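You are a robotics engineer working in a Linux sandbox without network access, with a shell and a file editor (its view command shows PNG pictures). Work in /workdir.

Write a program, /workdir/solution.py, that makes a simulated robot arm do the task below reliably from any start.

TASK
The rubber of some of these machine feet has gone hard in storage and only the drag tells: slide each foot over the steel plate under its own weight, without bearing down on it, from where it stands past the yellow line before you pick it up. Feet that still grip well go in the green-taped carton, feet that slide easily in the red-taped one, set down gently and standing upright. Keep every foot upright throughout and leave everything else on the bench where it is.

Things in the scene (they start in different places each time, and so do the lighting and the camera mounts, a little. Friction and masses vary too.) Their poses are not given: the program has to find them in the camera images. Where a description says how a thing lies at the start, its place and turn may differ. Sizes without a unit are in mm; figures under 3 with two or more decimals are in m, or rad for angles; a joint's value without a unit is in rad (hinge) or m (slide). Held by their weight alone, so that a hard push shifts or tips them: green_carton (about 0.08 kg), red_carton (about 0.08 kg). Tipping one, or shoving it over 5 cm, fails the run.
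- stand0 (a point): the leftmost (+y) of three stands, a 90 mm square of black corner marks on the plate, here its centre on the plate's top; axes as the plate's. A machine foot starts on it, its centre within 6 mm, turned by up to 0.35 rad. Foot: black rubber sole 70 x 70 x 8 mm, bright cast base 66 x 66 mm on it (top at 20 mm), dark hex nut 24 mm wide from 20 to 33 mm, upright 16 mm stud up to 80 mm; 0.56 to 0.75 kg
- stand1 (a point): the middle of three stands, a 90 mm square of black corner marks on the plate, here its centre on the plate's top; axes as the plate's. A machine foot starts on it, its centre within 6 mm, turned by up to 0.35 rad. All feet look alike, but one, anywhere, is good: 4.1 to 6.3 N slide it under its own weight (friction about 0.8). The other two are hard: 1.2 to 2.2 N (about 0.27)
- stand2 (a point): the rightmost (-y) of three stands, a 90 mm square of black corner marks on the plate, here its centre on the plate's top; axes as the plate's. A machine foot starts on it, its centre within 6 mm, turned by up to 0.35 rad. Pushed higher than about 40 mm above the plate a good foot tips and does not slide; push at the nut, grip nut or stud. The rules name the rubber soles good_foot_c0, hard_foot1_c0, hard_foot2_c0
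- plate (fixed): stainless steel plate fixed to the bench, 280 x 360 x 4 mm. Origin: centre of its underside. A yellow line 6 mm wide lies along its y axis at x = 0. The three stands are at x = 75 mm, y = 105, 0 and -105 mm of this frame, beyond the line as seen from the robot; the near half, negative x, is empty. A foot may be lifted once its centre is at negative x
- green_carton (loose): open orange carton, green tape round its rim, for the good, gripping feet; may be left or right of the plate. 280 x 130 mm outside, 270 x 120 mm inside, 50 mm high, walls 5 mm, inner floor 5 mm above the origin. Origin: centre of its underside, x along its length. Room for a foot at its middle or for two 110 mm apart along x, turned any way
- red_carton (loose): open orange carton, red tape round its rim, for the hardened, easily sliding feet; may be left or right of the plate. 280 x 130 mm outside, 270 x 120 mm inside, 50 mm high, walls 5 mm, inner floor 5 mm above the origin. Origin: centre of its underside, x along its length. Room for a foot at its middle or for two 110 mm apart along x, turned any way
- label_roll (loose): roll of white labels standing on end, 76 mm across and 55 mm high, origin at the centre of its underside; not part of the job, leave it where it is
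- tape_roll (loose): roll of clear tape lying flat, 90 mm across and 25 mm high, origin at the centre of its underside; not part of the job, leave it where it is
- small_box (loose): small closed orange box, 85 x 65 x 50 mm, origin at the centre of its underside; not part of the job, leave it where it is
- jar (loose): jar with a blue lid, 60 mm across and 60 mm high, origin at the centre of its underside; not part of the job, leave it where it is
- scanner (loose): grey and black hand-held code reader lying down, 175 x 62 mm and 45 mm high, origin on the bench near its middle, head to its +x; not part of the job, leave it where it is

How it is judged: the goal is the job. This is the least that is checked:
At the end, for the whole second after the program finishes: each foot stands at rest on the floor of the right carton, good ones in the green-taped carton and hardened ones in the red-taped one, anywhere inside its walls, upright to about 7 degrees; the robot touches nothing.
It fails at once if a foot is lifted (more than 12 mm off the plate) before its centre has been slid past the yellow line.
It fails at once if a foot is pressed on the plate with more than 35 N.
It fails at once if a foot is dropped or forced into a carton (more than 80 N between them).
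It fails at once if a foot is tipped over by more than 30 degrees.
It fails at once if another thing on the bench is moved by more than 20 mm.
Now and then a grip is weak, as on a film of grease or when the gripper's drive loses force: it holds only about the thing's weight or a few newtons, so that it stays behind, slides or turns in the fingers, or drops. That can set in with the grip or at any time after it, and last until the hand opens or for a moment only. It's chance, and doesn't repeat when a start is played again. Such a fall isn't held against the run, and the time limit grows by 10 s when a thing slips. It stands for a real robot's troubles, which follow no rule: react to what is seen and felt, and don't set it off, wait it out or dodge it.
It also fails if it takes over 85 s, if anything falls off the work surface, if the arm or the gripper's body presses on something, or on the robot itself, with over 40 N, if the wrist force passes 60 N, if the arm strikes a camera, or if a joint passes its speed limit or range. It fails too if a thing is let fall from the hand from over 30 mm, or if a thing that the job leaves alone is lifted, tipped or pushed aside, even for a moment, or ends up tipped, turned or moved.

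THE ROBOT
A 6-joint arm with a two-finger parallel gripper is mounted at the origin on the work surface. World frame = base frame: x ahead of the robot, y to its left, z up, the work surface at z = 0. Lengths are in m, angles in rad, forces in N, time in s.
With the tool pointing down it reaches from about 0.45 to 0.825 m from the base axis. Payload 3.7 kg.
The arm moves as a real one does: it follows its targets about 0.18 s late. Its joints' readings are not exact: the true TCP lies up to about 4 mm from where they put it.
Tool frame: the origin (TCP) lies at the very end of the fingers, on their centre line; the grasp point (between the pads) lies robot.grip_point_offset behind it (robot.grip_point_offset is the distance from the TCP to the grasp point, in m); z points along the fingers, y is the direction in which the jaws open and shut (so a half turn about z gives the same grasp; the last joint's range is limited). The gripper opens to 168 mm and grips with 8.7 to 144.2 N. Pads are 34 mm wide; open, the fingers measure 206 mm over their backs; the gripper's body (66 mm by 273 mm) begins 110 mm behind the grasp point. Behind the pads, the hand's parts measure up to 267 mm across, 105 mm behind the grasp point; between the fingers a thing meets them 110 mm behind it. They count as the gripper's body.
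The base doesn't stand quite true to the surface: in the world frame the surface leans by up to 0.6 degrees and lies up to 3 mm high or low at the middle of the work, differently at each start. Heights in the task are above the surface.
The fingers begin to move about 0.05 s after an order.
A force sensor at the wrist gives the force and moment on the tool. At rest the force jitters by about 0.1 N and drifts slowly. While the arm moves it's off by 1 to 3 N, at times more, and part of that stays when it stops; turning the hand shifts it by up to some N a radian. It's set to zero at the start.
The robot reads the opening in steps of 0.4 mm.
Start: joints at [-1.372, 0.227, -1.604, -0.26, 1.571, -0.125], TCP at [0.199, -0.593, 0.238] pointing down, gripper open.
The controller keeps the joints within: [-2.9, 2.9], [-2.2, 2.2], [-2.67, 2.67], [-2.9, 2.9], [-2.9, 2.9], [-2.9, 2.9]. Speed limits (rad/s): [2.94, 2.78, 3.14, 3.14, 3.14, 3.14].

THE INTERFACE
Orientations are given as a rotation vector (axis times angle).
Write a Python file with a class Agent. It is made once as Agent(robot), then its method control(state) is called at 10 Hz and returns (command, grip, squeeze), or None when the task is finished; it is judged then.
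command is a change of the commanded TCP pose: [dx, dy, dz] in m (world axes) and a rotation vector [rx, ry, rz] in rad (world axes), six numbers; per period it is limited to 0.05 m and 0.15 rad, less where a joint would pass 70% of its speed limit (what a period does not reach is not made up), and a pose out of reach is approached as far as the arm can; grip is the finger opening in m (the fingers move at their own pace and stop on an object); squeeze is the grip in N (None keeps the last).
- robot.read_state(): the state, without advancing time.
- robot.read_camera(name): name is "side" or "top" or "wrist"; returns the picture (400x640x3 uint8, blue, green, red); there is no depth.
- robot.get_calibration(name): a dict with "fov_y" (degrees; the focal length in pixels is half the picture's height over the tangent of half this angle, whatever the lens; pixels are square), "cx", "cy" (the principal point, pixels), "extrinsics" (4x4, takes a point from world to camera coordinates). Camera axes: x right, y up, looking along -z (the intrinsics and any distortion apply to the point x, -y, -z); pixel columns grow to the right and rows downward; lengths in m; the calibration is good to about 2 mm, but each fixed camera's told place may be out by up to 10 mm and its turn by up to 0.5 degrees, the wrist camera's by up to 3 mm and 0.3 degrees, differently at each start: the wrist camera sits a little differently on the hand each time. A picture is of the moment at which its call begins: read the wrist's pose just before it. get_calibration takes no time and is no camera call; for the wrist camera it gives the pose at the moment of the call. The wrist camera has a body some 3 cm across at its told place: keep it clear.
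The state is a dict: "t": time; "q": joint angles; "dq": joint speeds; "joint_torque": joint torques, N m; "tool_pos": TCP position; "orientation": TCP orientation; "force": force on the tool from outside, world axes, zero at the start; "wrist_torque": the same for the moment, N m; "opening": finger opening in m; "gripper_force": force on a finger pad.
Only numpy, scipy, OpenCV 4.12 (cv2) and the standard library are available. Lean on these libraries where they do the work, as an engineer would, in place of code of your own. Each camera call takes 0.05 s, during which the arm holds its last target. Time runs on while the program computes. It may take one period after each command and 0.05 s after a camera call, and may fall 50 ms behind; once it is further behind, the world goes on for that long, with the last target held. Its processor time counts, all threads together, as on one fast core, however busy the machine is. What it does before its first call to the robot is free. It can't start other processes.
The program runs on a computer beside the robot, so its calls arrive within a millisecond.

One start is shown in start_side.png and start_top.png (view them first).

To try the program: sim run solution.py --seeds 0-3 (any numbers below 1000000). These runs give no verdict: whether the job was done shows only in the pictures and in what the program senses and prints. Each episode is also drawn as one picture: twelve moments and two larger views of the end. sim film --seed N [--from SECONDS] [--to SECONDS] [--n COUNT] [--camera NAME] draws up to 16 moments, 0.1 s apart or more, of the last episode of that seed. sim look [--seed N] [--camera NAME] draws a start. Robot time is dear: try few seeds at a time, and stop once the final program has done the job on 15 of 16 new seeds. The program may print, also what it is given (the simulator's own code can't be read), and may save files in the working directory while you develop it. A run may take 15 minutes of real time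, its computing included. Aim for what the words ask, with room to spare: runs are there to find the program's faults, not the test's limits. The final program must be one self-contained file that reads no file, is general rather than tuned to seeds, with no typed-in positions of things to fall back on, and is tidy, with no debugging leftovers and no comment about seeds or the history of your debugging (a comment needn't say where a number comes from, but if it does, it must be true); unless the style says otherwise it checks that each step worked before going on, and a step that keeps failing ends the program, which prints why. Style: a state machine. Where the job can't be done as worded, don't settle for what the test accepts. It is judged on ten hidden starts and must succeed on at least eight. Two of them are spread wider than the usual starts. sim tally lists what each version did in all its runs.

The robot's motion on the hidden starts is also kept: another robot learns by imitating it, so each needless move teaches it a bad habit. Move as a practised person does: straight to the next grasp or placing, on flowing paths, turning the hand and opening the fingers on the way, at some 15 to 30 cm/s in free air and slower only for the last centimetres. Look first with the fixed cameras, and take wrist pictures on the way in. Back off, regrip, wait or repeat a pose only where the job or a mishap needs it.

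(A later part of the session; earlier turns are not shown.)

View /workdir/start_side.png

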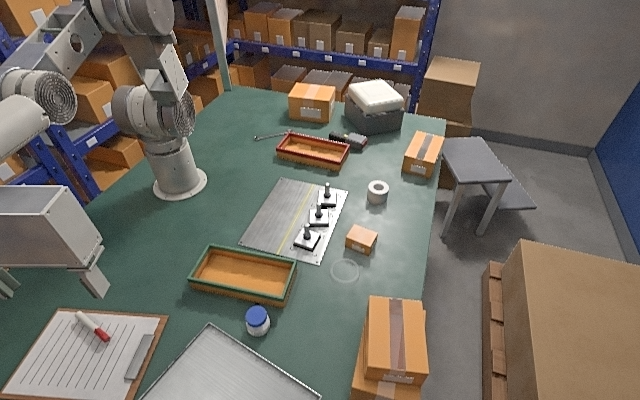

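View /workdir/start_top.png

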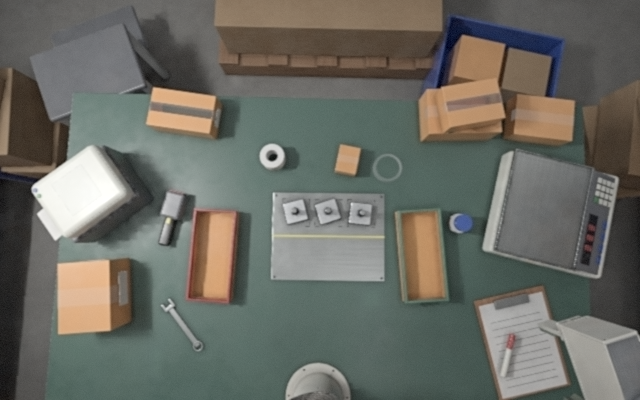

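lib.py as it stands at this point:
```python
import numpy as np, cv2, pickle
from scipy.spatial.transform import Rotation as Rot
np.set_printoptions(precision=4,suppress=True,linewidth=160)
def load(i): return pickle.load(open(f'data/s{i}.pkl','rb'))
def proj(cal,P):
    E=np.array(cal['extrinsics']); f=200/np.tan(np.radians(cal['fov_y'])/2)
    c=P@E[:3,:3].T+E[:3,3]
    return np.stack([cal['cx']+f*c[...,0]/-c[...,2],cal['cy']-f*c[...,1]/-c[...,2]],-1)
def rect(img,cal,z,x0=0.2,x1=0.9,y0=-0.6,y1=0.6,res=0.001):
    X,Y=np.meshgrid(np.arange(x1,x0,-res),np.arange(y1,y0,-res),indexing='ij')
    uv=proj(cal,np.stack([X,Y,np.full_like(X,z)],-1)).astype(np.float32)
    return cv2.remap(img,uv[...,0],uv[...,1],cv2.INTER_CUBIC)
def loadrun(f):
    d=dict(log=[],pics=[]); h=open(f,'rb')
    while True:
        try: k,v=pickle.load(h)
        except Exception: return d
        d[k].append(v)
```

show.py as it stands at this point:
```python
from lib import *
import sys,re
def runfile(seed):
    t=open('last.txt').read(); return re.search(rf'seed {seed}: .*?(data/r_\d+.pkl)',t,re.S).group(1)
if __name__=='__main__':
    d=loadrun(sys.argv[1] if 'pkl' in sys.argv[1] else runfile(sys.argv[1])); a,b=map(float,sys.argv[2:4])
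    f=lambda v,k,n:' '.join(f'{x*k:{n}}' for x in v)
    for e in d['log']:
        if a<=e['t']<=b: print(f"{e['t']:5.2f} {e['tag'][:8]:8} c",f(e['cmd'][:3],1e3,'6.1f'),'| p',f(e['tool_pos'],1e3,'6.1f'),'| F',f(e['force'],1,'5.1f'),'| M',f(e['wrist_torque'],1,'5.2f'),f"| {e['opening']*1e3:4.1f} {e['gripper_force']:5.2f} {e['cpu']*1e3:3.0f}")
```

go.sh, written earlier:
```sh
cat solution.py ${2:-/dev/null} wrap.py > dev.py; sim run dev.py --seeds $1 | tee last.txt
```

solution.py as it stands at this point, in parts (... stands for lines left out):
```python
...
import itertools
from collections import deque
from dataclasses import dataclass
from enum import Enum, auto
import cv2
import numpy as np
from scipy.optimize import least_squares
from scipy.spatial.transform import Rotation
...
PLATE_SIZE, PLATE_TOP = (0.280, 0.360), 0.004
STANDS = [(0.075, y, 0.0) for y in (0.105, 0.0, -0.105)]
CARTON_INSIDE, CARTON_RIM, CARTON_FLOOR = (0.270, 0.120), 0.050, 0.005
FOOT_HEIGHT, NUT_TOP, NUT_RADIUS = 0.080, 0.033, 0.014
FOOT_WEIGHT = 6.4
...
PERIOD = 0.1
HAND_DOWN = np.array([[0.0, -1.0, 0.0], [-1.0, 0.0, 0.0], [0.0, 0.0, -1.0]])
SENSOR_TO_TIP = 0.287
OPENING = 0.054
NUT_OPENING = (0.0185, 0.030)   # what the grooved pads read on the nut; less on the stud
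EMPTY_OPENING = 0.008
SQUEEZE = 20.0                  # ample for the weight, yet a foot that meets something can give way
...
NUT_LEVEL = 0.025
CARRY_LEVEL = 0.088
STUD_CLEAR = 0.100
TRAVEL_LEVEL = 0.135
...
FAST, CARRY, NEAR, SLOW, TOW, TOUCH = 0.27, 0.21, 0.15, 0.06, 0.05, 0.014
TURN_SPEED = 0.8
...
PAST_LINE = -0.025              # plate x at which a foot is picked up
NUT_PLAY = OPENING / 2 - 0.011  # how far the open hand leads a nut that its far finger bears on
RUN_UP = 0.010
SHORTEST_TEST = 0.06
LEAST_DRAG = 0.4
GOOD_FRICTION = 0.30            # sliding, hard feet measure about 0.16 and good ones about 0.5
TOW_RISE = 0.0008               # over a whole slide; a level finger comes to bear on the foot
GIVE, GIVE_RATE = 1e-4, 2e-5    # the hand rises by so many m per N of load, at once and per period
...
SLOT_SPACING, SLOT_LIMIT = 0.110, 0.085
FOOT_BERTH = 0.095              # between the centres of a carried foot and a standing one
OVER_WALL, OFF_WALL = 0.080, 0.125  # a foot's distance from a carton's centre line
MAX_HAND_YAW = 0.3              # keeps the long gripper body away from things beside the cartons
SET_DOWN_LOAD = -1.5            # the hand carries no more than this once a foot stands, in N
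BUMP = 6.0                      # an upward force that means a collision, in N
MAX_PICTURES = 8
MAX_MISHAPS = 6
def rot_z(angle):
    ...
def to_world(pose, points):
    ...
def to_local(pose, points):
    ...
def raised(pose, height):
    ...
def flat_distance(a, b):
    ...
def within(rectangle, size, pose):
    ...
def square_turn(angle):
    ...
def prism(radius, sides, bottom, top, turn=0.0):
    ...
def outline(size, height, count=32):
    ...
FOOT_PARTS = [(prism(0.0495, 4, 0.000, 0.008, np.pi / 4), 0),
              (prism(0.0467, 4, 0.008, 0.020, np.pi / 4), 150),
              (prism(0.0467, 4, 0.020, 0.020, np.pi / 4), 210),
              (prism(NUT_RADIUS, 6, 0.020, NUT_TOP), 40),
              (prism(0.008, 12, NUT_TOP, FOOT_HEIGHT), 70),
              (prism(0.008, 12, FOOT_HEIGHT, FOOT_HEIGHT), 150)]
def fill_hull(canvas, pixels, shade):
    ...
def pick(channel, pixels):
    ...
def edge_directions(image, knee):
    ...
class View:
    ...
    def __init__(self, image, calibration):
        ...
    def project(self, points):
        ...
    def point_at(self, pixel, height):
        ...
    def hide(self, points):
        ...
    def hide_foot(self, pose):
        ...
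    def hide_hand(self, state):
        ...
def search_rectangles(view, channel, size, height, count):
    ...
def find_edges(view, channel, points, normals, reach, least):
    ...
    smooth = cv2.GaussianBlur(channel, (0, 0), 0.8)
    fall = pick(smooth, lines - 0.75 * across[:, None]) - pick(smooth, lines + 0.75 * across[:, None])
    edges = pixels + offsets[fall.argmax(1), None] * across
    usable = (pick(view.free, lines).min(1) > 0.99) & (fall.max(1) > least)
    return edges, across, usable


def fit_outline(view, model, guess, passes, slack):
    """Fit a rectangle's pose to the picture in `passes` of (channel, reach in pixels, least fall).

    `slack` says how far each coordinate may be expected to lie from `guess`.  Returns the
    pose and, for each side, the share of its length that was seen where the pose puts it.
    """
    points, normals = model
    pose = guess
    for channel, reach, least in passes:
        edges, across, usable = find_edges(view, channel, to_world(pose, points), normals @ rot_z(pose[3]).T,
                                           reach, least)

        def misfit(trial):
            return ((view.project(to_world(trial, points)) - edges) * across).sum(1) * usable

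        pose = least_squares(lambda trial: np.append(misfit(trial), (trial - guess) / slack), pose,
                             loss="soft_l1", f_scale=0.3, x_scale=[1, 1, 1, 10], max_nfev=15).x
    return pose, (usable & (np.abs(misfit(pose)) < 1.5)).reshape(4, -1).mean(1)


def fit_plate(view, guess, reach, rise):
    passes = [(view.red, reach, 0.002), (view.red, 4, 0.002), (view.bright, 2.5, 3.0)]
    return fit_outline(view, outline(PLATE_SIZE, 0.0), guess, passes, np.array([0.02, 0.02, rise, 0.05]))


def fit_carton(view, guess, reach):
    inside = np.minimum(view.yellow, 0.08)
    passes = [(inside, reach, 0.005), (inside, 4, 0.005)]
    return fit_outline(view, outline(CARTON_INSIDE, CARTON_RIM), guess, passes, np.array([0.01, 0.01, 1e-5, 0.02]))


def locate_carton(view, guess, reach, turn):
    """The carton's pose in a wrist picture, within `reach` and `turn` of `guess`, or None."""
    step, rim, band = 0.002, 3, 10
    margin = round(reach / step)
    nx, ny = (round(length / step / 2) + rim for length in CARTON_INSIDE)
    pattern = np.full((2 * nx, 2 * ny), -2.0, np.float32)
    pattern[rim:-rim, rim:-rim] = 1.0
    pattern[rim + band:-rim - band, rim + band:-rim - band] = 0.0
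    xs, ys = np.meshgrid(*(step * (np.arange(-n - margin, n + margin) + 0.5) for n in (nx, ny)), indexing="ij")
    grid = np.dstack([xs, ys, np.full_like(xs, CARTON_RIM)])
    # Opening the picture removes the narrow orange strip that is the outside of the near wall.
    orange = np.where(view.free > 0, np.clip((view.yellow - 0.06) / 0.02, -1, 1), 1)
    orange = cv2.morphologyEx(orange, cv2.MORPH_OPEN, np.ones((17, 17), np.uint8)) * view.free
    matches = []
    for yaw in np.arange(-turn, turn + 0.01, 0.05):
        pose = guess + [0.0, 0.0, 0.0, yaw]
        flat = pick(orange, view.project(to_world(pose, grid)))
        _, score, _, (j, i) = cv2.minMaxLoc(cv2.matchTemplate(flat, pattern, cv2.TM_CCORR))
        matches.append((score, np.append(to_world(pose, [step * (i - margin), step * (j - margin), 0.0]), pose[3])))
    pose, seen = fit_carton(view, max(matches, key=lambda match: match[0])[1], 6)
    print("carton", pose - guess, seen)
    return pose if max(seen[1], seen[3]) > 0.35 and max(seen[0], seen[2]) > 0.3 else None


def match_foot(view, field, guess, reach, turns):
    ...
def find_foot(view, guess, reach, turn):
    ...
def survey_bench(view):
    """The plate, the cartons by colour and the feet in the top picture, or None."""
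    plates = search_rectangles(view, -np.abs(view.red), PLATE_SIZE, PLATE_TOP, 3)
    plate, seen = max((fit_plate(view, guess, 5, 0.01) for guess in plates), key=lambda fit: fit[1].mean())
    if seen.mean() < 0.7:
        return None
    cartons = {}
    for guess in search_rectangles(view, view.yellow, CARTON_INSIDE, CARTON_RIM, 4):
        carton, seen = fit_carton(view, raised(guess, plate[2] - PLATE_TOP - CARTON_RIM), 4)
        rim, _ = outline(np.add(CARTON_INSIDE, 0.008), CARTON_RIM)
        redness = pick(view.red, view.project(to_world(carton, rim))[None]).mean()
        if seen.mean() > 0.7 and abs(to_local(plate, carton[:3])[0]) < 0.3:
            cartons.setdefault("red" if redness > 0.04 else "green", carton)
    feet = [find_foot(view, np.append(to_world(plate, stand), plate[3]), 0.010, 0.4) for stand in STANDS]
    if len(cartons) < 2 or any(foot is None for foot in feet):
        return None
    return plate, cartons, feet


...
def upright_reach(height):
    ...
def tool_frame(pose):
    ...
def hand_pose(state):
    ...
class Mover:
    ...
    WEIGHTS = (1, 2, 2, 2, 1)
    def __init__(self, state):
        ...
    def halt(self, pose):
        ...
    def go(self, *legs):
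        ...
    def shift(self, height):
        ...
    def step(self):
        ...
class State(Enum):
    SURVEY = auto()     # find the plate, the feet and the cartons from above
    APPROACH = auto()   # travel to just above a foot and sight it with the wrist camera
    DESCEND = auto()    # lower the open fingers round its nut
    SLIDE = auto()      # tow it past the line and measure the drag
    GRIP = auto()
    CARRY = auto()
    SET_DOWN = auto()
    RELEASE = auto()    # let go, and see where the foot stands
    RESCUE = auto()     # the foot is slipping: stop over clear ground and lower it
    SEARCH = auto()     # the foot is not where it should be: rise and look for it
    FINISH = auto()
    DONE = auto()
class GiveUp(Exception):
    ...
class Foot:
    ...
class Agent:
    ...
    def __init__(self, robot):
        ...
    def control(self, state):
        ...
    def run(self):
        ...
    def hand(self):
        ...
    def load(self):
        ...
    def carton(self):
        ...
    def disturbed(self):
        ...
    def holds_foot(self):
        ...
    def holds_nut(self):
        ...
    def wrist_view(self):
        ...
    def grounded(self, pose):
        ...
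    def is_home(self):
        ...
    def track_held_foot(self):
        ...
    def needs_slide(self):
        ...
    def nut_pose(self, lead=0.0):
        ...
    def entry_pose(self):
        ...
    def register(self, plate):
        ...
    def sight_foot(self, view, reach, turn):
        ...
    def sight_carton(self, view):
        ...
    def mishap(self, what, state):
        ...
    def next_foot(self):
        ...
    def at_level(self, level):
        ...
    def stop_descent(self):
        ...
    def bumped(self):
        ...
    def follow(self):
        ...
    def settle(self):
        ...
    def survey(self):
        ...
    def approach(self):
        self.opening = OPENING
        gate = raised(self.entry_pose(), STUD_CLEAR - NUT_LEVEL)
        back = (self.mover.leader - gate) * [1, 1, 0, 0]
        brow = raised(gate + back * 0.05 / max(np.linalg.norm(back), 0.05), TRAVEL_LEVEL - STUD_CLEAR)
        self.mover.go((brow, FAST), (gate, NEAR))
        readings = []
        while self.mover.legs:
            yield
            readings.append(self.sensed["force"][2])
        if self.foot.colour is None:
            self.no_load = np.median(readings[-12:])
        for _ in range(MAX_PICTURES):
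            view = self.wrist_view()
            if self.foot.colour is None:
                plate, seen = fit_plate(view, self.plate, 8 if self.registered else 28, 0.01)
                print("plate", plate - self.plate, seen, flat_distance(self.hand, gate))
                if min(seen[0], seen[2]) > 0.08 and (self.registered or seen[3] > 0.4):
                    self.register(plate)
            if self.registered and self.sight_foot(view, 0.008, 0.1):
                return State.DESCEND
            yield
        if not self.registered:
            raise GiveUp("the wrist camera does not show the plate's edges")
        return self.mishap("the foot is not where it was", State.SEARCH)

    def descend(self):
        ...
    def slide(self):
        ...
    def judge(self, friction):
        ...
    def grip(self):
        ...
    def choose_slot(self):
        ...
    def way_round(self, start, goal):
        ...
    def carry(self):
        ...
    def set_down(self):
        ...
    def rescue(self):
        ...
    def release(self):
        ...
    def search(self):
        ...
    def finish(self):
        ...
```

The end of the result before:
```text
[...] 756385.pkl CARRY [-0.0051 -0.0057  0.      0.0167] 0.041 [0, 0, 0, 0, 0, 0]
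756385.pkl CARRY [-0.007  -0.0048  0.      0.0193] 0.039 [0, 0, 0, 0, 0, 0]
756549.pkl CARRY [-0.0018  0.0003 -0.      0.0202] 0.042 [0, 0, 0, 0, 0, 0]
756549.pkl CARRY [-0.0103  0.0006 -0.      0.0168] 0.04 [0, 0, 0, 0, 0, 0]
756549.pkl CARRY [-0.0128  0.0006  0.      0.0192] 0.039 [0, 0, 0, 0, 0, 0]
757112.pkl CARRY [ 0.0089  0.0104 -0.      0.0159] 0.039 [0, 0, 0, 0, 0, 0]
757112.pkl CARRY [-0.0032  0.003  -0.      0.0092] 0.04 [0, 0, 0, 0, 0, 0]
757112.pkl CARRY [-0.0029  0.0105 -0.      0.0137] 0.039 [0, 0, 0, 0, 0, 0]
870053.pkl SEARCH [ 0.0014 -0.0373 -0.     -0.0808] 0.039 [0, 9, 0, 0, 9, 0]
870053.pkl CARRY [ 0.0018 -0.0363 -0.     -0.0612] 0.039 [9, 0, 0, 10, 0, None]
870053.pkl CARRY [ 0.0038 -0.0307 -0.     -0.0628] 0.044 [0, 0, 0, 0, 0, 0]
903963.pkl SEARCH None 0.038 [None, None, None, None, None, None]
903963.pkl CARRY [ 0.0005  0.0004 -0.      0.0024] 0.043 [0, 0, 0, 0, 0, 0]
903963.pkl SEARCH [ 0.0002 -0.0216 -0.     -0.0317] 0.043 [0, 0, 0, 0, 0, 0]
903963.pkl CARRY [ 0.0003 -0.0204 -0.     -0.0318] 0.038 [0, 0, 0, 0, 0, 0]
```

```bash
cd /workdir; python3 - <<'E'
s=open('solution.py').read()
s=s.replace("def fit_outline(view, model, guess, passes, slack):","def fit_outline(view, model, guess, passes, slack, tolerance):")
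s=s.replace("that was seen where the pose puts it.","seen within `tolerance` pixels of it.").replace("np.abs(misfit(pose)) < 1.5","np.abs(misfit(pose)) < tolerance")
s=s.replace("np.array([0.02, 0.02, rise, 0.05]))","np.array([0.02, 0.02, 0.01, 0.05]), 1.5)").replace("def fit_plate(view, guess, reach, rise):","def fit_plate(view, guess, reach):").replace("fit_plate(view, guess, 5, 0.01)","fit_plate(view, guess, 5)").replace("else 28, 0.01)","else 28)")
s=s.replace("def fit_carton(view, guess, reach):","def fit_carton(view, guess, reach, tolerance):").replace('''    return fit_outline(view, outline(CARTON_INSIDE, CARTON_RIM), guess, passes, np.array([0.01, 0.01, 1e-5, 0.02]))''','''    slack = np.array([0.01, 0.01, 1e-5, 0.02])
    return fit_outline(view, outline(CARTON_INSIDE, CARTON_RIM), guess, passes, slack, tolerance)''')
s=s.replace("key=lambda match: match[0])[1], 6)","key=lambda match: match[0])[1], 6, 4)").replace("PLATE_TOP - CARTON_RIM), 4)","PLATE_TOP - CARTON_RIM), 4, 1.5)")
open('solution.py','w').write(s)
E
python3 - <<'E'
from lib import *
import solution as S,time
sc=[]
S.print=lambda *a: sc.append(a[1])
for i in range(40):
    t=time.process_time(); r=S.survey_bench(S.View(*load(i)['top']))
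    if r is None: print(i,'FAIL'); continue
    p,c,f=r; print(i,p,c['red'][[0,1,3]],c['green'][[0,1,3]],sc[-3:],round(time.process_time()-t,2)) if i%5==0 else None
print(min(sc))
E
sh go.sh 6-7 inj1.py | grep -vE "^    plate|foot score"
```

```text
0 [ 0.4297 -0.0372  0.0079 -0.1222] [ 0.4835 -0.3598  0.0116] [ 0.4563  0.3239 -0.0935] [0.73, 0.63, 0.71] 0.27
5 [ 0.6155 -0.0049 -0.0066 -0.059 ] [0.4991 0.374  0.0163] [ 0.454  -0.3748  0.0042] [0.74, 0.72, 0.74] 0.25
10 [ 0.4789  0.1056  0.0021 -0.0816] [ 0.5817 -0.4045 -0.0685] [0.5771 0.3994 0.0394] [0.68, 0.67, 0.71] 0.24
15 [ 0.5299 -0.0475  0.0067 -0.0391] [ 0.3976  0.3494 -0.0722] [ 0.3631 -0.3392  0.0906] [0.7, 0.75, 0.74] 0.23
20 [0.443  0.0071 0.0101 0.0069] [0.5204 0.3367 0.0632] [ 0.3765 -0.3402 -0.0083] [0.68, 0.68, 0.71] 0.24
25 [ 0.5225  0.0628 -0.0089 -0.0279] [0.5669 0.3513 0.0195] [ 0.4318 -0.2563 -0.0229] [0.69, 0.68, 0.65] 0.24
30 [ 0.512  -0.0712 -0.0046  0.0275] [ 0.4695 -0.377   0.0057] [ 0.4492  0.2779 -0.0623] [0.67, 0.66, 0.67] 0.24
35 [ 0.5619 -0.0296  0.0112  0.1102] [0.3894 0.2322 0.0629] [ 0.543  -0.3162  0.0498] [0.69, 0.68, 0.71] 0.24
36 FAIL
0.62
seed 6: ran (39.55 s, 0.45 s of it while the program computed)
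  peaks (forces smoothed over 0.04 s; joint_speed as a share of its limit): {'wrist_N': 13.94, 'joint_speed': 0.2}
  printed:
    data/r_14660605154.pkl
    Drag 1.4 N with +1.2 N of finger load, friction 0.18: red carton
    INJECT 0 7.1917 0.4799853834597393 0.07998745565137236
    7.3 s: the foot is slipping on the way
    carton [-0.0852 -0.0504  0.     -0.3   ] [0. 0. 0. 0.]
    carton [ 0.001  -0.0019 -0.      0.0063] [0.4688 0.     0.8438 0.625 ]
    touch [ 0.0009  0.0002  0.0017 -0.0004] 6.711918856148939
    Drag 3.5 N with +1.3 N of finger load, friction 0.45: green carton
    INJECT 1 21.5583 0.1494149079565139 0.09085722413353332
    21.7 s: the foot is slipping on the way
    carton [ 0.0035 -0.0232 -0.     -0.0407] [0.2188 1.     0.1875 0.    ]
    carton [ 0.0032 -0.0217 -0.     -0.0417] [1.     0.6562 1.     1.    ]
    touch [ 0.0004 -0.0005 -0.0018  0.0001] 6.11322346760416
    Drag 0.9 N with +1.1 N of finger load, friction 0.11: red carton
    carton [-0.0005  0.0003 -0.     -0.0018] [0.5938 0.     0.0938 0.25  ]
    carton [-0.0004  0.0005 -0.     -0.0017] [0.875  0.     0.2812 0.6562]
    INJECT 2 36.8 0.0008669105429037233 0.0681628038347384
    36.9 s: the foot is slipping over the carton
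    All three feet stand in their cartons.
seed 7: ran (40.09 s, 0.59 s of it while the program computed)
  peaks (forces smoothed over 0.04 s; joint_speed as a share of its limit): {'wrist_N': 49.19, 'joint_speed': 0.23}
  printed:
    data/r_14660602355.pkl
    Drag 1.0 N with -0.0 N of finger load, friction 0.16: red carton
    INJECT 0 6.8083 0.1477754266180029 0.08099863585609163
    6.9 s: the foot is slipping on the way
    carton [-0.0045 -0.0248 -0.     -0.0635] [0.1875 1.     0.1875 0.    ]
    carton [-0.0013 -0.024  -0.     -0.0415] [0.5625 0.8125 0.9375 0.5625]
    touch [ 0.0002 -0.0004 -0.0027  0.    ] 1.6575813682535827
    Drag 3.2 N with -0.5 N of finger load, friction 0.54: green carton
    19.1 s: the foot is slipping on the way
    INJECT 1 22.375 0.13945730753795502 0.08946540497909833
    22.5 s: the foot is slipping on the way
    carton [ 0.0039  0.0058 -0.     -0.0306] [0.2812 0.     0.     0.4375]
    carton [ 0.005   0.0071  0.     -0.0346] [0.4688 0.     0.4375 0.5938]
    touch [ 0.001   0.0003  0.0026 -0.    ] 10.912057693370649
    28.6 s: the foot is not seen standing between the fingers
    carton [ 0.0011 -0.0006  0.     -0.0008] [1.     0.5312 1.     1.    ]
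    Drag 0.7 N with +0.1 N of finger load, friction 0.10: red carton
    carton [-0.0133  0.0023 -0.     -0.0171] [1.     0.6562 0.     0.9375]
    INJECT 2 37.3417 0.0007605312962930429 0.06772495705730185
    37.4 s: the foot is slipping over the carton
    All three feet stand in their cartons.
seed 6 drawn, picture: /workdir/pics/film_59_6.png
seed 7 drawn, picture: /workdir/pics/film_59_7.png
2 run
```

```bash
cd /workdir; python3 show.py 7 18.6 24; python3 show.py 7 28 29;  python3 show.py 7 37.1 39;  python3 - <<'E'
from lib import *
import solution as S
v=S.View(*load(36)['top'])
for g in S.search_rectangles(v, -np.abs(v.red), S.PLATE_SIZE, .004, 3): print(S.fit_plate(v,g,5))
p=S.fit_plate(v,S.search_rectangles(v, -np.abs(v.red), S.PLATE_SIZE, .004, 3)[0],5)[0]
for g in S.search_rectangles(v, v.yellow, S.CARTON_INSIDE, .05, 4): print(S.fit_carton(v,S.raised(g,p[2]-.054),4,1.5))
print('---')
ps=[];cs=[]
for i in range(40):
    v=S.View(*load(i)['top'])
    r=[S.fit_plate(v,g,5) for g in S.search_rectangles(v, -np.abs(v.red), S.PLATE_SIZE, .004, 3)]
    p=max(r,key=lambda a:a[1].mean())[0]
    ps.append([a[1].mean() for a in r])
    cs.append([S.fit_carton(v,S.raised(g,p[2]-.054),4,1.5)[1].mean() for g in S.search_rectangles(v, v.yellow, S.CARTON_INSIDE, .05, 4)])
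np.set_printoptions(precision=2); print(np.c_[ps,cs])
E
```

View /workdir/pics/film_59_7.png

```text
18.62 GRIP     c  430.3  -57.7   28.2 | p  431.7  -58.1   28.7 | F   2.6  -0.6  -2.3 | M -0.04 -0.58  0.02 | 50.5  1.15  67
18.77 GRIP     c  430.3  -57.7   28.2 | p  430.7  -58.0   28.7 | F   2.8  -0.5  -1.4 | M -0.04 -0.65 -0.00 | 29.5  1.20   0
18.88 GRIP     c  430.3  -57.7   28.2 | p  430.5  -58.0   28.6 | F   2.5  -0.2  -1.0 | M  0.03 -0.60  0.01 | 22.8 20.00   0
18.98 CARRY    c  430.3  -57.7   30.0 | p  430.4  -58.0   28.6 | F   2.9  -0.4  -1.3 | M -0.03 -0.73  0.00 | 22.8 20.00   0
19.07 RESCUE   c  430.3  -57.7   30.0 | p  430.4  -58.0   28.8 | F   1.3  -0.5  -1.9 | M -0.02 -0.30  0.01 | 23.2 17.02   0
19.18 RESCUE   c  430.3  -57.7   30.0 | p  430.2  -58.0   29.4 | F   2.9  -0.8  -2.4 | M -0.04 -0.65  0.01 | 22.8 16.85   0
19.27 RESCUE   c  430.3  -57.7   30.0 | p  430.2  -58.0   30.3 | F   0.8  -0.6  -1.3 | M  0.00 -0.17  0.01 | 22.8 16.85   0
19.38 RESCUE   c  430.3  -57.7   29.9 | p  430.2  -58.0   30.6 | F   2.6  -0.3  -1.4 | M -0.06 -0.60  0.02 | 22.8 16.85   0
19.48 RELEASE  c  430.3  -57.7   30.6 | p  430.2  -58.0   30.6 | F   3.5  -0.6  -0.9 | M -0.14 -0.83  0.01 | 22.8 16.85   0
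19.57 RELEASE  c  430.3  -57.7   30.6 | p  430.0  -57.9   30.4 | F   0.4   0.3  -0.1 | M  0.02  0.02  0.01 | 26.2  0.00   0
19.68 RELEASE  c  430.3  -57.7   30.6 | p  429.5  -57.8   30.1 | F  -0.4   0.4  -0.3 | M  0.00  0.05  0.01 | 39.6  0.00   0
19.77 DESCEND  c  430.4  -58.0   30.2 | p  429.8  -57.9   30.6 | F  -0.2  -0.3  -0.3 | M  0.00  0.01 -0.00 | 51.6  0.00  74
19.93 GRIP     c  430.5  -58.4   29.5 | p  430.2  -58.0   30.9 | F  -0.1  -0.1  -0.5 | M  0.00  0.03  0.00 | 53.9  0.00   0
20.02 GRIP     c  430.6  -58.9   28.8 | p  430.2  -58.1   31.0 | F  -0.1  -0.3  -0.1 | M -0.00  0.01 -0.00 | 50.5  0.00  63
20.18 GRIP     c  430.8  -59.3   28.1 | p  430.5  -58.6   30.5 | F   0.5  -0.1   0.3 | M -0.01  0.00 -0.01 | 29.5  0.00   0
20.27 GRIP     c  430.8  -59.5   27.8 | p  430.6  -58.8   29.9 | F -18.3   7.2  27.8 | M  1.90  5.30 -0.08 | 22.8 20.01   0
20.38 CARRY    c  430.8  -59.5   29.6 | p  431.1  -59.1   29.7 | F -21.1   8.2  36.3 | M  2.26  6.05 -0.10 | 22.8 20.04   0
20.48 CARRY    c  430.9  -58.8   35.1 | p  431.5  -59.2   29.5 | F -25.0  10.1  43.7 | M  2.76  7.19 -0.13 | 22.8 20.05   0
20.57 CARRY    c  431.1  -55.1   43.7 | p  431.4  -59.2   29.8 | F  -2.8   2.4  12.9 | M  0.86  1.02 -0.06 | 22.8 20.02   0
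20.68 CARRY    c  431.7  -47.1   55.2 | p  429.5  -58.6   31.2 | F  -0.2  -1.0  -8.0 | M -0.07  0.06 -0.01 | 22.8 19.97   0
20.77 CARRY    c  432.5  -34.6   67.7 | p  428.6  -56.7   36.8 | F  -0.2  -1.6  -7.2 | M -0.15  0.06 -0.00 | 22.8 19.97   0
20.88 CARRY    c  433.6  -18.1   78.0 | p  429.7  -51.7   46.8 | F   0.0  -1.7  -6.6 | M -0.20 -0.00  0.00 | 22.8 19.97   0
20.98 CARRY    c  434.9    0.7   85.3 | p  431.2  -42.4   58.8 | F   0.5  -1.8  -6.2 | M -0.19  0.04 -0.00 | 22.8 19.97   0
21.07 CARRY    c  436.2   20.4   89.8 | p  433.2  -29.1   70.8 | F   0.5  -1.2  -6.1 | M -0.13  0.02 -0.01 | 22.8 19.97   0
21.18 CARRY    c  437.6   40.8   91.4 | p  435.0  -12.3   80.5 | F   0.8  -0.3  -5.8 | M -0.07  0.04 -0.00 | 22.8 19.97   0
21.27 CARRY    c  439.3   61.7   91.5 | p  436.4    6.4   87.0 | F   0.7  -1.3  -6.5 | M -0.03  0.04  0.00 | 22.8 19.97   1
21.38 CARRY    c  441.4   82.6   91.5 | p  437.7   26.3   90.5 | F   0.1   0.9  -5.9 | M -0.01  0.03  0.00 | 22.8 19.97   0
21.48 CARRY    c  443.9  103.5   91.5 | p  439.2   46.8   92.2 | F  -1.6  -0.9  -5.7 | M  0.00  0.05  0.00 | 22.8 19.97   1
21.57 CARRY    c  446.7  124.3   91.5 | p  440.9   67.5   92.6 | F   0.2  -0.1  -7.8 | M  0.01  0.04 -0.00 | 22.8 19.97   0
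21.68 CARRY    c  449.6  145.1   91.5 | p  442.8   88.4   92.4 | F   0.5  -1.2  -5.1 | M  0.02  0.06 -0.01 | 22.8 19.97   1
21.77 CARRY    c  452.5  165.9   91.5 | p  445.3  109.1   92.4 | F   0.8  -1.0  -7.3 | M  0.02  0.05  0.00 | 22.8 19.97   0
21.88 CARRY    c  455.4  186.7   91.5 | p  448.0  129.9   92.3 | F   0.3  -0.4  -5.8 | M  0.02  0.02  0.00 | 22.8 19.97   0
21.98 CARRY    c  458.3  207.4   91.5 | p  450.9  150.7   92.3 | F  -0.5   1.0  -6.3 | M  0.02  0.02  0.00 | 22.8 19.97   0
22.07 CARRY    c  461.3  228.2   91.5 | p  453.7  171.4   92.3 | F  -0.7  -0.7  -6.1 | M  0.02  0.02  0.00 | 22.8 19.97   0
22.18 CARRY    c  464.2  249.0   91.5 | p  456.7  192.2   92.3 | F   0.4   0.0  -6.6 | M  0.01  0.03 -0.01 | 22.8 19.97   0
22.27 CARRY    c  467.1  269.8   91.5 | p  459.6  213.0   92.2 | F  -0.3  -1.6  -6.7 | M  0.02  0.03 -0.01 | 22.8 19.97   0
22.38 CARRY    c  470.0  290.6   91.5 | p  462.5  233.7   92.2 | F  -0.2  -1.1  -5.5 | M -0.00  0.04 -0.00 | 22.8 19.97   0
22.48 RESCUE   c  467.5  247.9   91.5 | p  465.6  254.6   92.4 | F  -0.2  -1.5   1.5 | M -0.03  0.02 -0.00 | 24.3  0.00   0
22.57 RESCUE   c  467.5  247.9   91.5 | p  468.6  272.8   92.6 | F   2.5   7.4   2.0 | M  0.89 -0.18  0.02 | 22.1  0.00   1
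22.68 RESCUE   c  467.5  247.9   91.5 | p  466.2  266.2   89.6 | F  -0.5   0.8  -2.1 | M  0.16  0.11 -0.00 |  8.6  0.00   0
22.77 RESCUE   c  467.5  247.9   91.5 | p  467.7  252.7   91.9 | F   0.8  -1.8  -0.5 | M -0.31  0.02 -0.00 |  1.1  0.00   0
22.88 SEARCH   c  467.5  247.9   93.4 | p  469.7  248.0   94.5 | F   0.4  -0.8   1.4 | M -0.14 -0.02  0.00 |  0.4  0.00   0
22.98 SEARCH   c  467.5  247.9   99.0 | p  469.1  247.4   93.8 | F  -0.6  -0.6  -0.3 | M -0.03  0.07  0.00 |  3.7  0.00   0
23.07 SEARCH   c  467.1  249.0  107.5 | p  467.9  247.2   93.2 | F   0.1   0.3  -0.3 | M -0.00 -0.02 -0.01 | 17.2  0.00   1
23.18 SEARCH   c  466.2  252.0  117.4 | p  466.1  246.9   94.8 | F  -0.5   0.2  -1.3 | M -0.04  0.06 -0.00 | 32.5  0.00   0
23.27 SEARCH   c  465.0  255.9  126.1 | p  466.4  247.9  102.0 | F   0.1  -0.7  -0.7 | M -0.04  0.01  0.00 | 48.2  0.00   0
23.38 SEARCH   c  463.7  259.9  131.0 | p  466.8  250.2  112.0 | F   0.1   0.0  -0.1 | M -0.03  0.02 -0.00 | 53.1  0.00   0
23.48 SEARCH   c  462.8  262.8  133.2 | p  466.5  253.6  121.7 | F   0.5  -0.1   0.1 | M -0.04  0.01  0.00 | 53.9  0.00   0
23.57 SEARCH   c  462.5  263.7  133.8 | p  465.6  257.4  129.0 | F   0.2  -0.3   1.7 | M -0.01  0.03 -0.01 | 53.9  0.00   0
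23.68 APPROACH c  461.8  264.3  132.1 | p  464.5  260.8  133.1 | F   0.5  -0.6   1.6 | M  0.02  0.03 -0.01 | 53.9  0.00 155
23.93 APPROACH c  459.6  265.9  127.2 | p  462.6  263.3  134.2 | F  -0.0  -0.6  -0.5 | M -0.01  0.03 -0.01 | 53.9  0.00   0
28.07 RELEASE  c  486.5  379.4   31.1 | p  487.8  380.0   30.6 | F  -0.2  -0.9  -0.7 | M -0.04  0.05 -0.00 | 26.6  0.00   0
28.18 RELEASE  c  486.5  379.4   34.5 | p  487.0  379.5   30.1 | F  -0.2  -0.6   0.1 | M -0.06  0.05 -0.01 | 40.0  0.00   0
28.27 RELEASE  c  486.5  379.4   44.6 | p  486.6  379.3   31.0 | F   0.5   0.5   0.5 | M -0.02  0.00  0.01 | 51.6  0.00   0
28.38 RELEASE  c  486.5  379.4   61.5 | p  485.8  378.8   32.7 | F   0.4  -0.2  -1.2 | M -0.01  0.02 -0.00 | 53.9  0.00   0
28.48 RELEASE  c  486.5  379.4   83.8 | p  485.0  378.4   38.5 | F  -0.4  -1.2  -2.0 | M -0.04  0.03 -0.01 | 53.9  0.00   0
28.57 SEARCH   c  486.5  381.2  105.4 | p  485.4  378.6   51.3 | F  -0.7   0.5  -1.3 | M -0.01  0.01  0.01 | 53.9  0.00  67
28.73 SEARCH   c  486.7  386.5  121.3 | p  487.4  379.8   78.6 | F   0.1  -0.0  -0.1 | M  0.00 -0.03 -0.00 | 53.9  0.00   0
28.82 SEARCH   c  486.9  393.9  131.2 | p  487.1  380.5   94.4 | F   0.8  -0.5  -1.3 | M -0.10  0.05 -0.00 | 53.9  0.00   0
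28.93 SEARCH   c  487.2  401.5  135.8 | p  487.7  383.9  111.6 | F   0.6  -2.3   1.0 | M -0.11  0.02 -0.01 | 53.9  0.00   0
37.14 SET_DOWN c  320.4 -366.9   62.8 | p  325.6 -352.8   88.5 | F   0.4  -2.6  -4.5 | M -0.19  0.01  0.01 | 22.8 19.99   0
37.24 SET_DOWN c  320.4 -366.6   51.2 | p  322.9 -361.1   81.2 | F  -0.1  -2.0  -4.0 | M -0.18  0.06 -0.00 | 22.8 19.99   0
37.34 SET_DOWN c  320.4 -366.6   42.5 | p  321.9 -365.9   71.7 | F   0.9  -0.7  -3.8 | M -0.14  0.00 -0.00 | 22.8 19.99   1
37.44 RESCUE   c  320.4 -366.6   42.5 | p  321.5 -367.3   60.6 | F  -1.3  -0.3  -0.1 | M -0.04  0.03 -0.00 | 24.3  0.00   0
37.54 RESCUE   c  320.4 -366.6   42.5 | p  321.2 -367.4   50.5 | F  -1.0  -0.7  -0.3 | M -0.15  0.30 -0.00 | 22.1  0.58   0
37.64 RESCUE   c  320.4 -366.6   42.5 | p  320.6 -366.7   44.7 | F  -1.2  -0.0  18.6 | M  0.12  0.40 -0.02 | 15.3 20.01   1
37.74 RELEASE  c  320.4 -366.6   44.7 | p  321.3 -367.7   44.7 | F  -0.2   0.8   2.9 | M  0.33  0.25 -0.01 | 15.3 20.00   0
37.84 RELEASE  c  320.4 -366.6   44.7 | p  321.2 -367.6   44.6 | F   0.1  -0.4  -0.4 | M  0.03  0.01 -0.00 | 18.7  0.00   0
37.94 RELEASE  c  320.4 -366.6   48.1 | p  320.9 -367.3   44.7 | F  -0.0  -0.5  -0.4 | M  0.01  0.01 -0.00 | 32.5  0.00   1
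38.04 RELEASE  c  320.4 -366.6   58.2 | p  320.6 -367.0   45.4 | F  -0.1  -0.9   0.3 | M -0.03 -0.00 -0.00 | 47.5  0.00   0
38.14 RELEASE  c  320.4 -366.6   75.1 | p  319.8 -365.8   46.4 | F  -0.1  -0.5  -1.0 | M -0.00  0.02 -0.01 | 53.1  0.00   1
38.24 RELEASE  c  320.4 -366.6   95.7 | p  319.2 -364.9   51.8 | F   0.4  -0.1  -1.4 | M  0.01  0.01  0.00 | 53.9  0.00   0
38.34 FINISH   c  320.4 -366.6  113.3 | p  319.4 -365.2   64.2 | F   0.1  -0.7  -1.4 | M -0.01  0.03 -0.01 | 53.9  0.00  65
38.49 FINISH   c  320.4 -366.6  124.1 | p  320.9 -367.6   90.4 | F   0.3  -0.7   0.8 | M -0.07 -0.03 -0.01 | 53.9  0.00   0
38.59 FINISH   c  320.4 -366.6  128.2 | p  320.6 -367.2  103.9 | F   0.3  -0.5  -0.3 | M  0.03  0.04 -0.00 | 53.9  0.00   0
38.69 FINISH   c  320.4 -366.6  128.5 | p  320.8 -367.5  116.9 | F   0.9  -1.3   2.2 | M  0.01  0.01 -0.00 | 53.9  0.00   0
38.79 DONE     c  320.4 -366.6  128.5 | p  321.1 -367.9  125.9 | F   0.3  -0.6   1.6 | M -0.01  0.00 -0.01 | 53.9  0.00   0
(array([ 0.4157, -0.0519,  0.0099, -0.0219]), array([1., 1., 1., 1.]))
(array([ 0.3747, -0.608 , -0.0016,  0.0641]), array([0.2188, 0.3125, 0.2812, 0.4062]))
(array([ 0.2336,  0.813 , -0.2257,  0.0635]), array([0.7812, 1.    , 0.625 , 0.125 ]))
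(array([ 0.459 , -0.3558,  0.0059,  0.0416]), array([0.5625, 0.6875, 0.625 , 0.625 ]))
(array([0.5217, 0.3857, 0.0059, 0.0825]), array([1.    , 1.    , 0.9062, 1.    ]))
(array([ 1.0076, -0.4998,  0.0059,  0.4737]), array([0.2812, 0.125 , 0.1875, 0.0938]))
(array([0.3587, 0.6452, 0.0059, 0.6469]), array([0.4062, 0.    , 0.0625, 0.0938]))
---
[[1.   0.22 0.61 0.96 0.96 0.22 0.09]
 [1.   0.31 0.64 0.85 1.   0.2  0.16]
 [1.   0.33 0.38 0.98 1.   0.11 0.34]
 [1.   0.31 0.22 1.   1.   0.2  0.35]
 [1.   0.52 0.62 0.95 1.   0.22 0.41]
 [1.   0.38 0.27 1.   0.93 0.19 0.34]
 [1.   0.65 0.32 0.89 1.   0.32 0.16]
 [1.   0.2  0.28 0.98 0.95 0.19 0.23]
 [1.   0.32 0.24 0.99 0.96 0.18 0.4 ]
 [1.   0.22 0.43 1.   0.93 0.18 0.32]
 [1.   0.39 0.56 0.93 0.84 0.29 0.19]
 [1.   0.31 0.32 1.   0.98 0.13 0.25]
 [1.   0.35 0.27 0.87 0.88 0.2  0.42]
 [1.   0.4  0.67 1.   0.93 0.12 0.36]
 [1.   0.51 0.29 0.96 0.8  0.34 0.34]
 [1.   0.22 0.23 0.95 1.   0.16 0.37]
 [1.   0.34 0.48 0.95 0.93 0.24 0.21]
 [1.   0.26 0.25 0.96 1.   0.18 0.21]
 [1.   0.23 0.23 0.84 0.94 0.41 0.22]
 [1.   0.22 0.44 0.96 0.98 0.15 0.21]
 [1.   0.3  0.28 0.84 0.98 0.24 0.12]
 [1.   0.25 0.35 0.97 0.97 0.43 0.16]
 [1.   0.24 0.41 0.88 0.85 0.26 0.16]
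 [1.   0.55 0.31 0.92 0.98 0.34 0.41]
 [1.   0.27 0.39 1.   0.92 0.12 0.01]
 [1.   0.41 0.23 0.94 0.95 0.31 0.32]
 [1.   0.32 0.41 0.94 0.96 0.29 0.12]
 [1.   0.48 0.3  0.95 0.92 0.25 0.14]
 [1.   0.28 0.3  0.93 0.91 0.33 0.17]
 [1.   0.45 0.34 1.   0.71 0.2  0.41]
 [1.   0.16 0.42 1.   0.91 0.32 0.17]
 [1.   0.25 0.29 0.93 0.82 0.23 0.27]
 [1.   0.68 0.38 0.99 0.98 0.16 0.  ]
 [1.   0.22 0.16 0.86 0.98 0.14 0.28]
 [1.   0.23 0.55 0.94 0.98 0.31 0.35]
 [1.   0.28 0.66 0.8  0.85 0.2  0.34]
 [1.   0.3  0.63 0.62 0.98 0.17 0.14]
 [1.   0.39 0.27 1.   0.82 0.18 0.34]
 [1.   0.28 0.27 0.84 0.99 0.3  0.29]
 [1.   0.27 0.41 0.98 0.94 0.32 0.09]]
```

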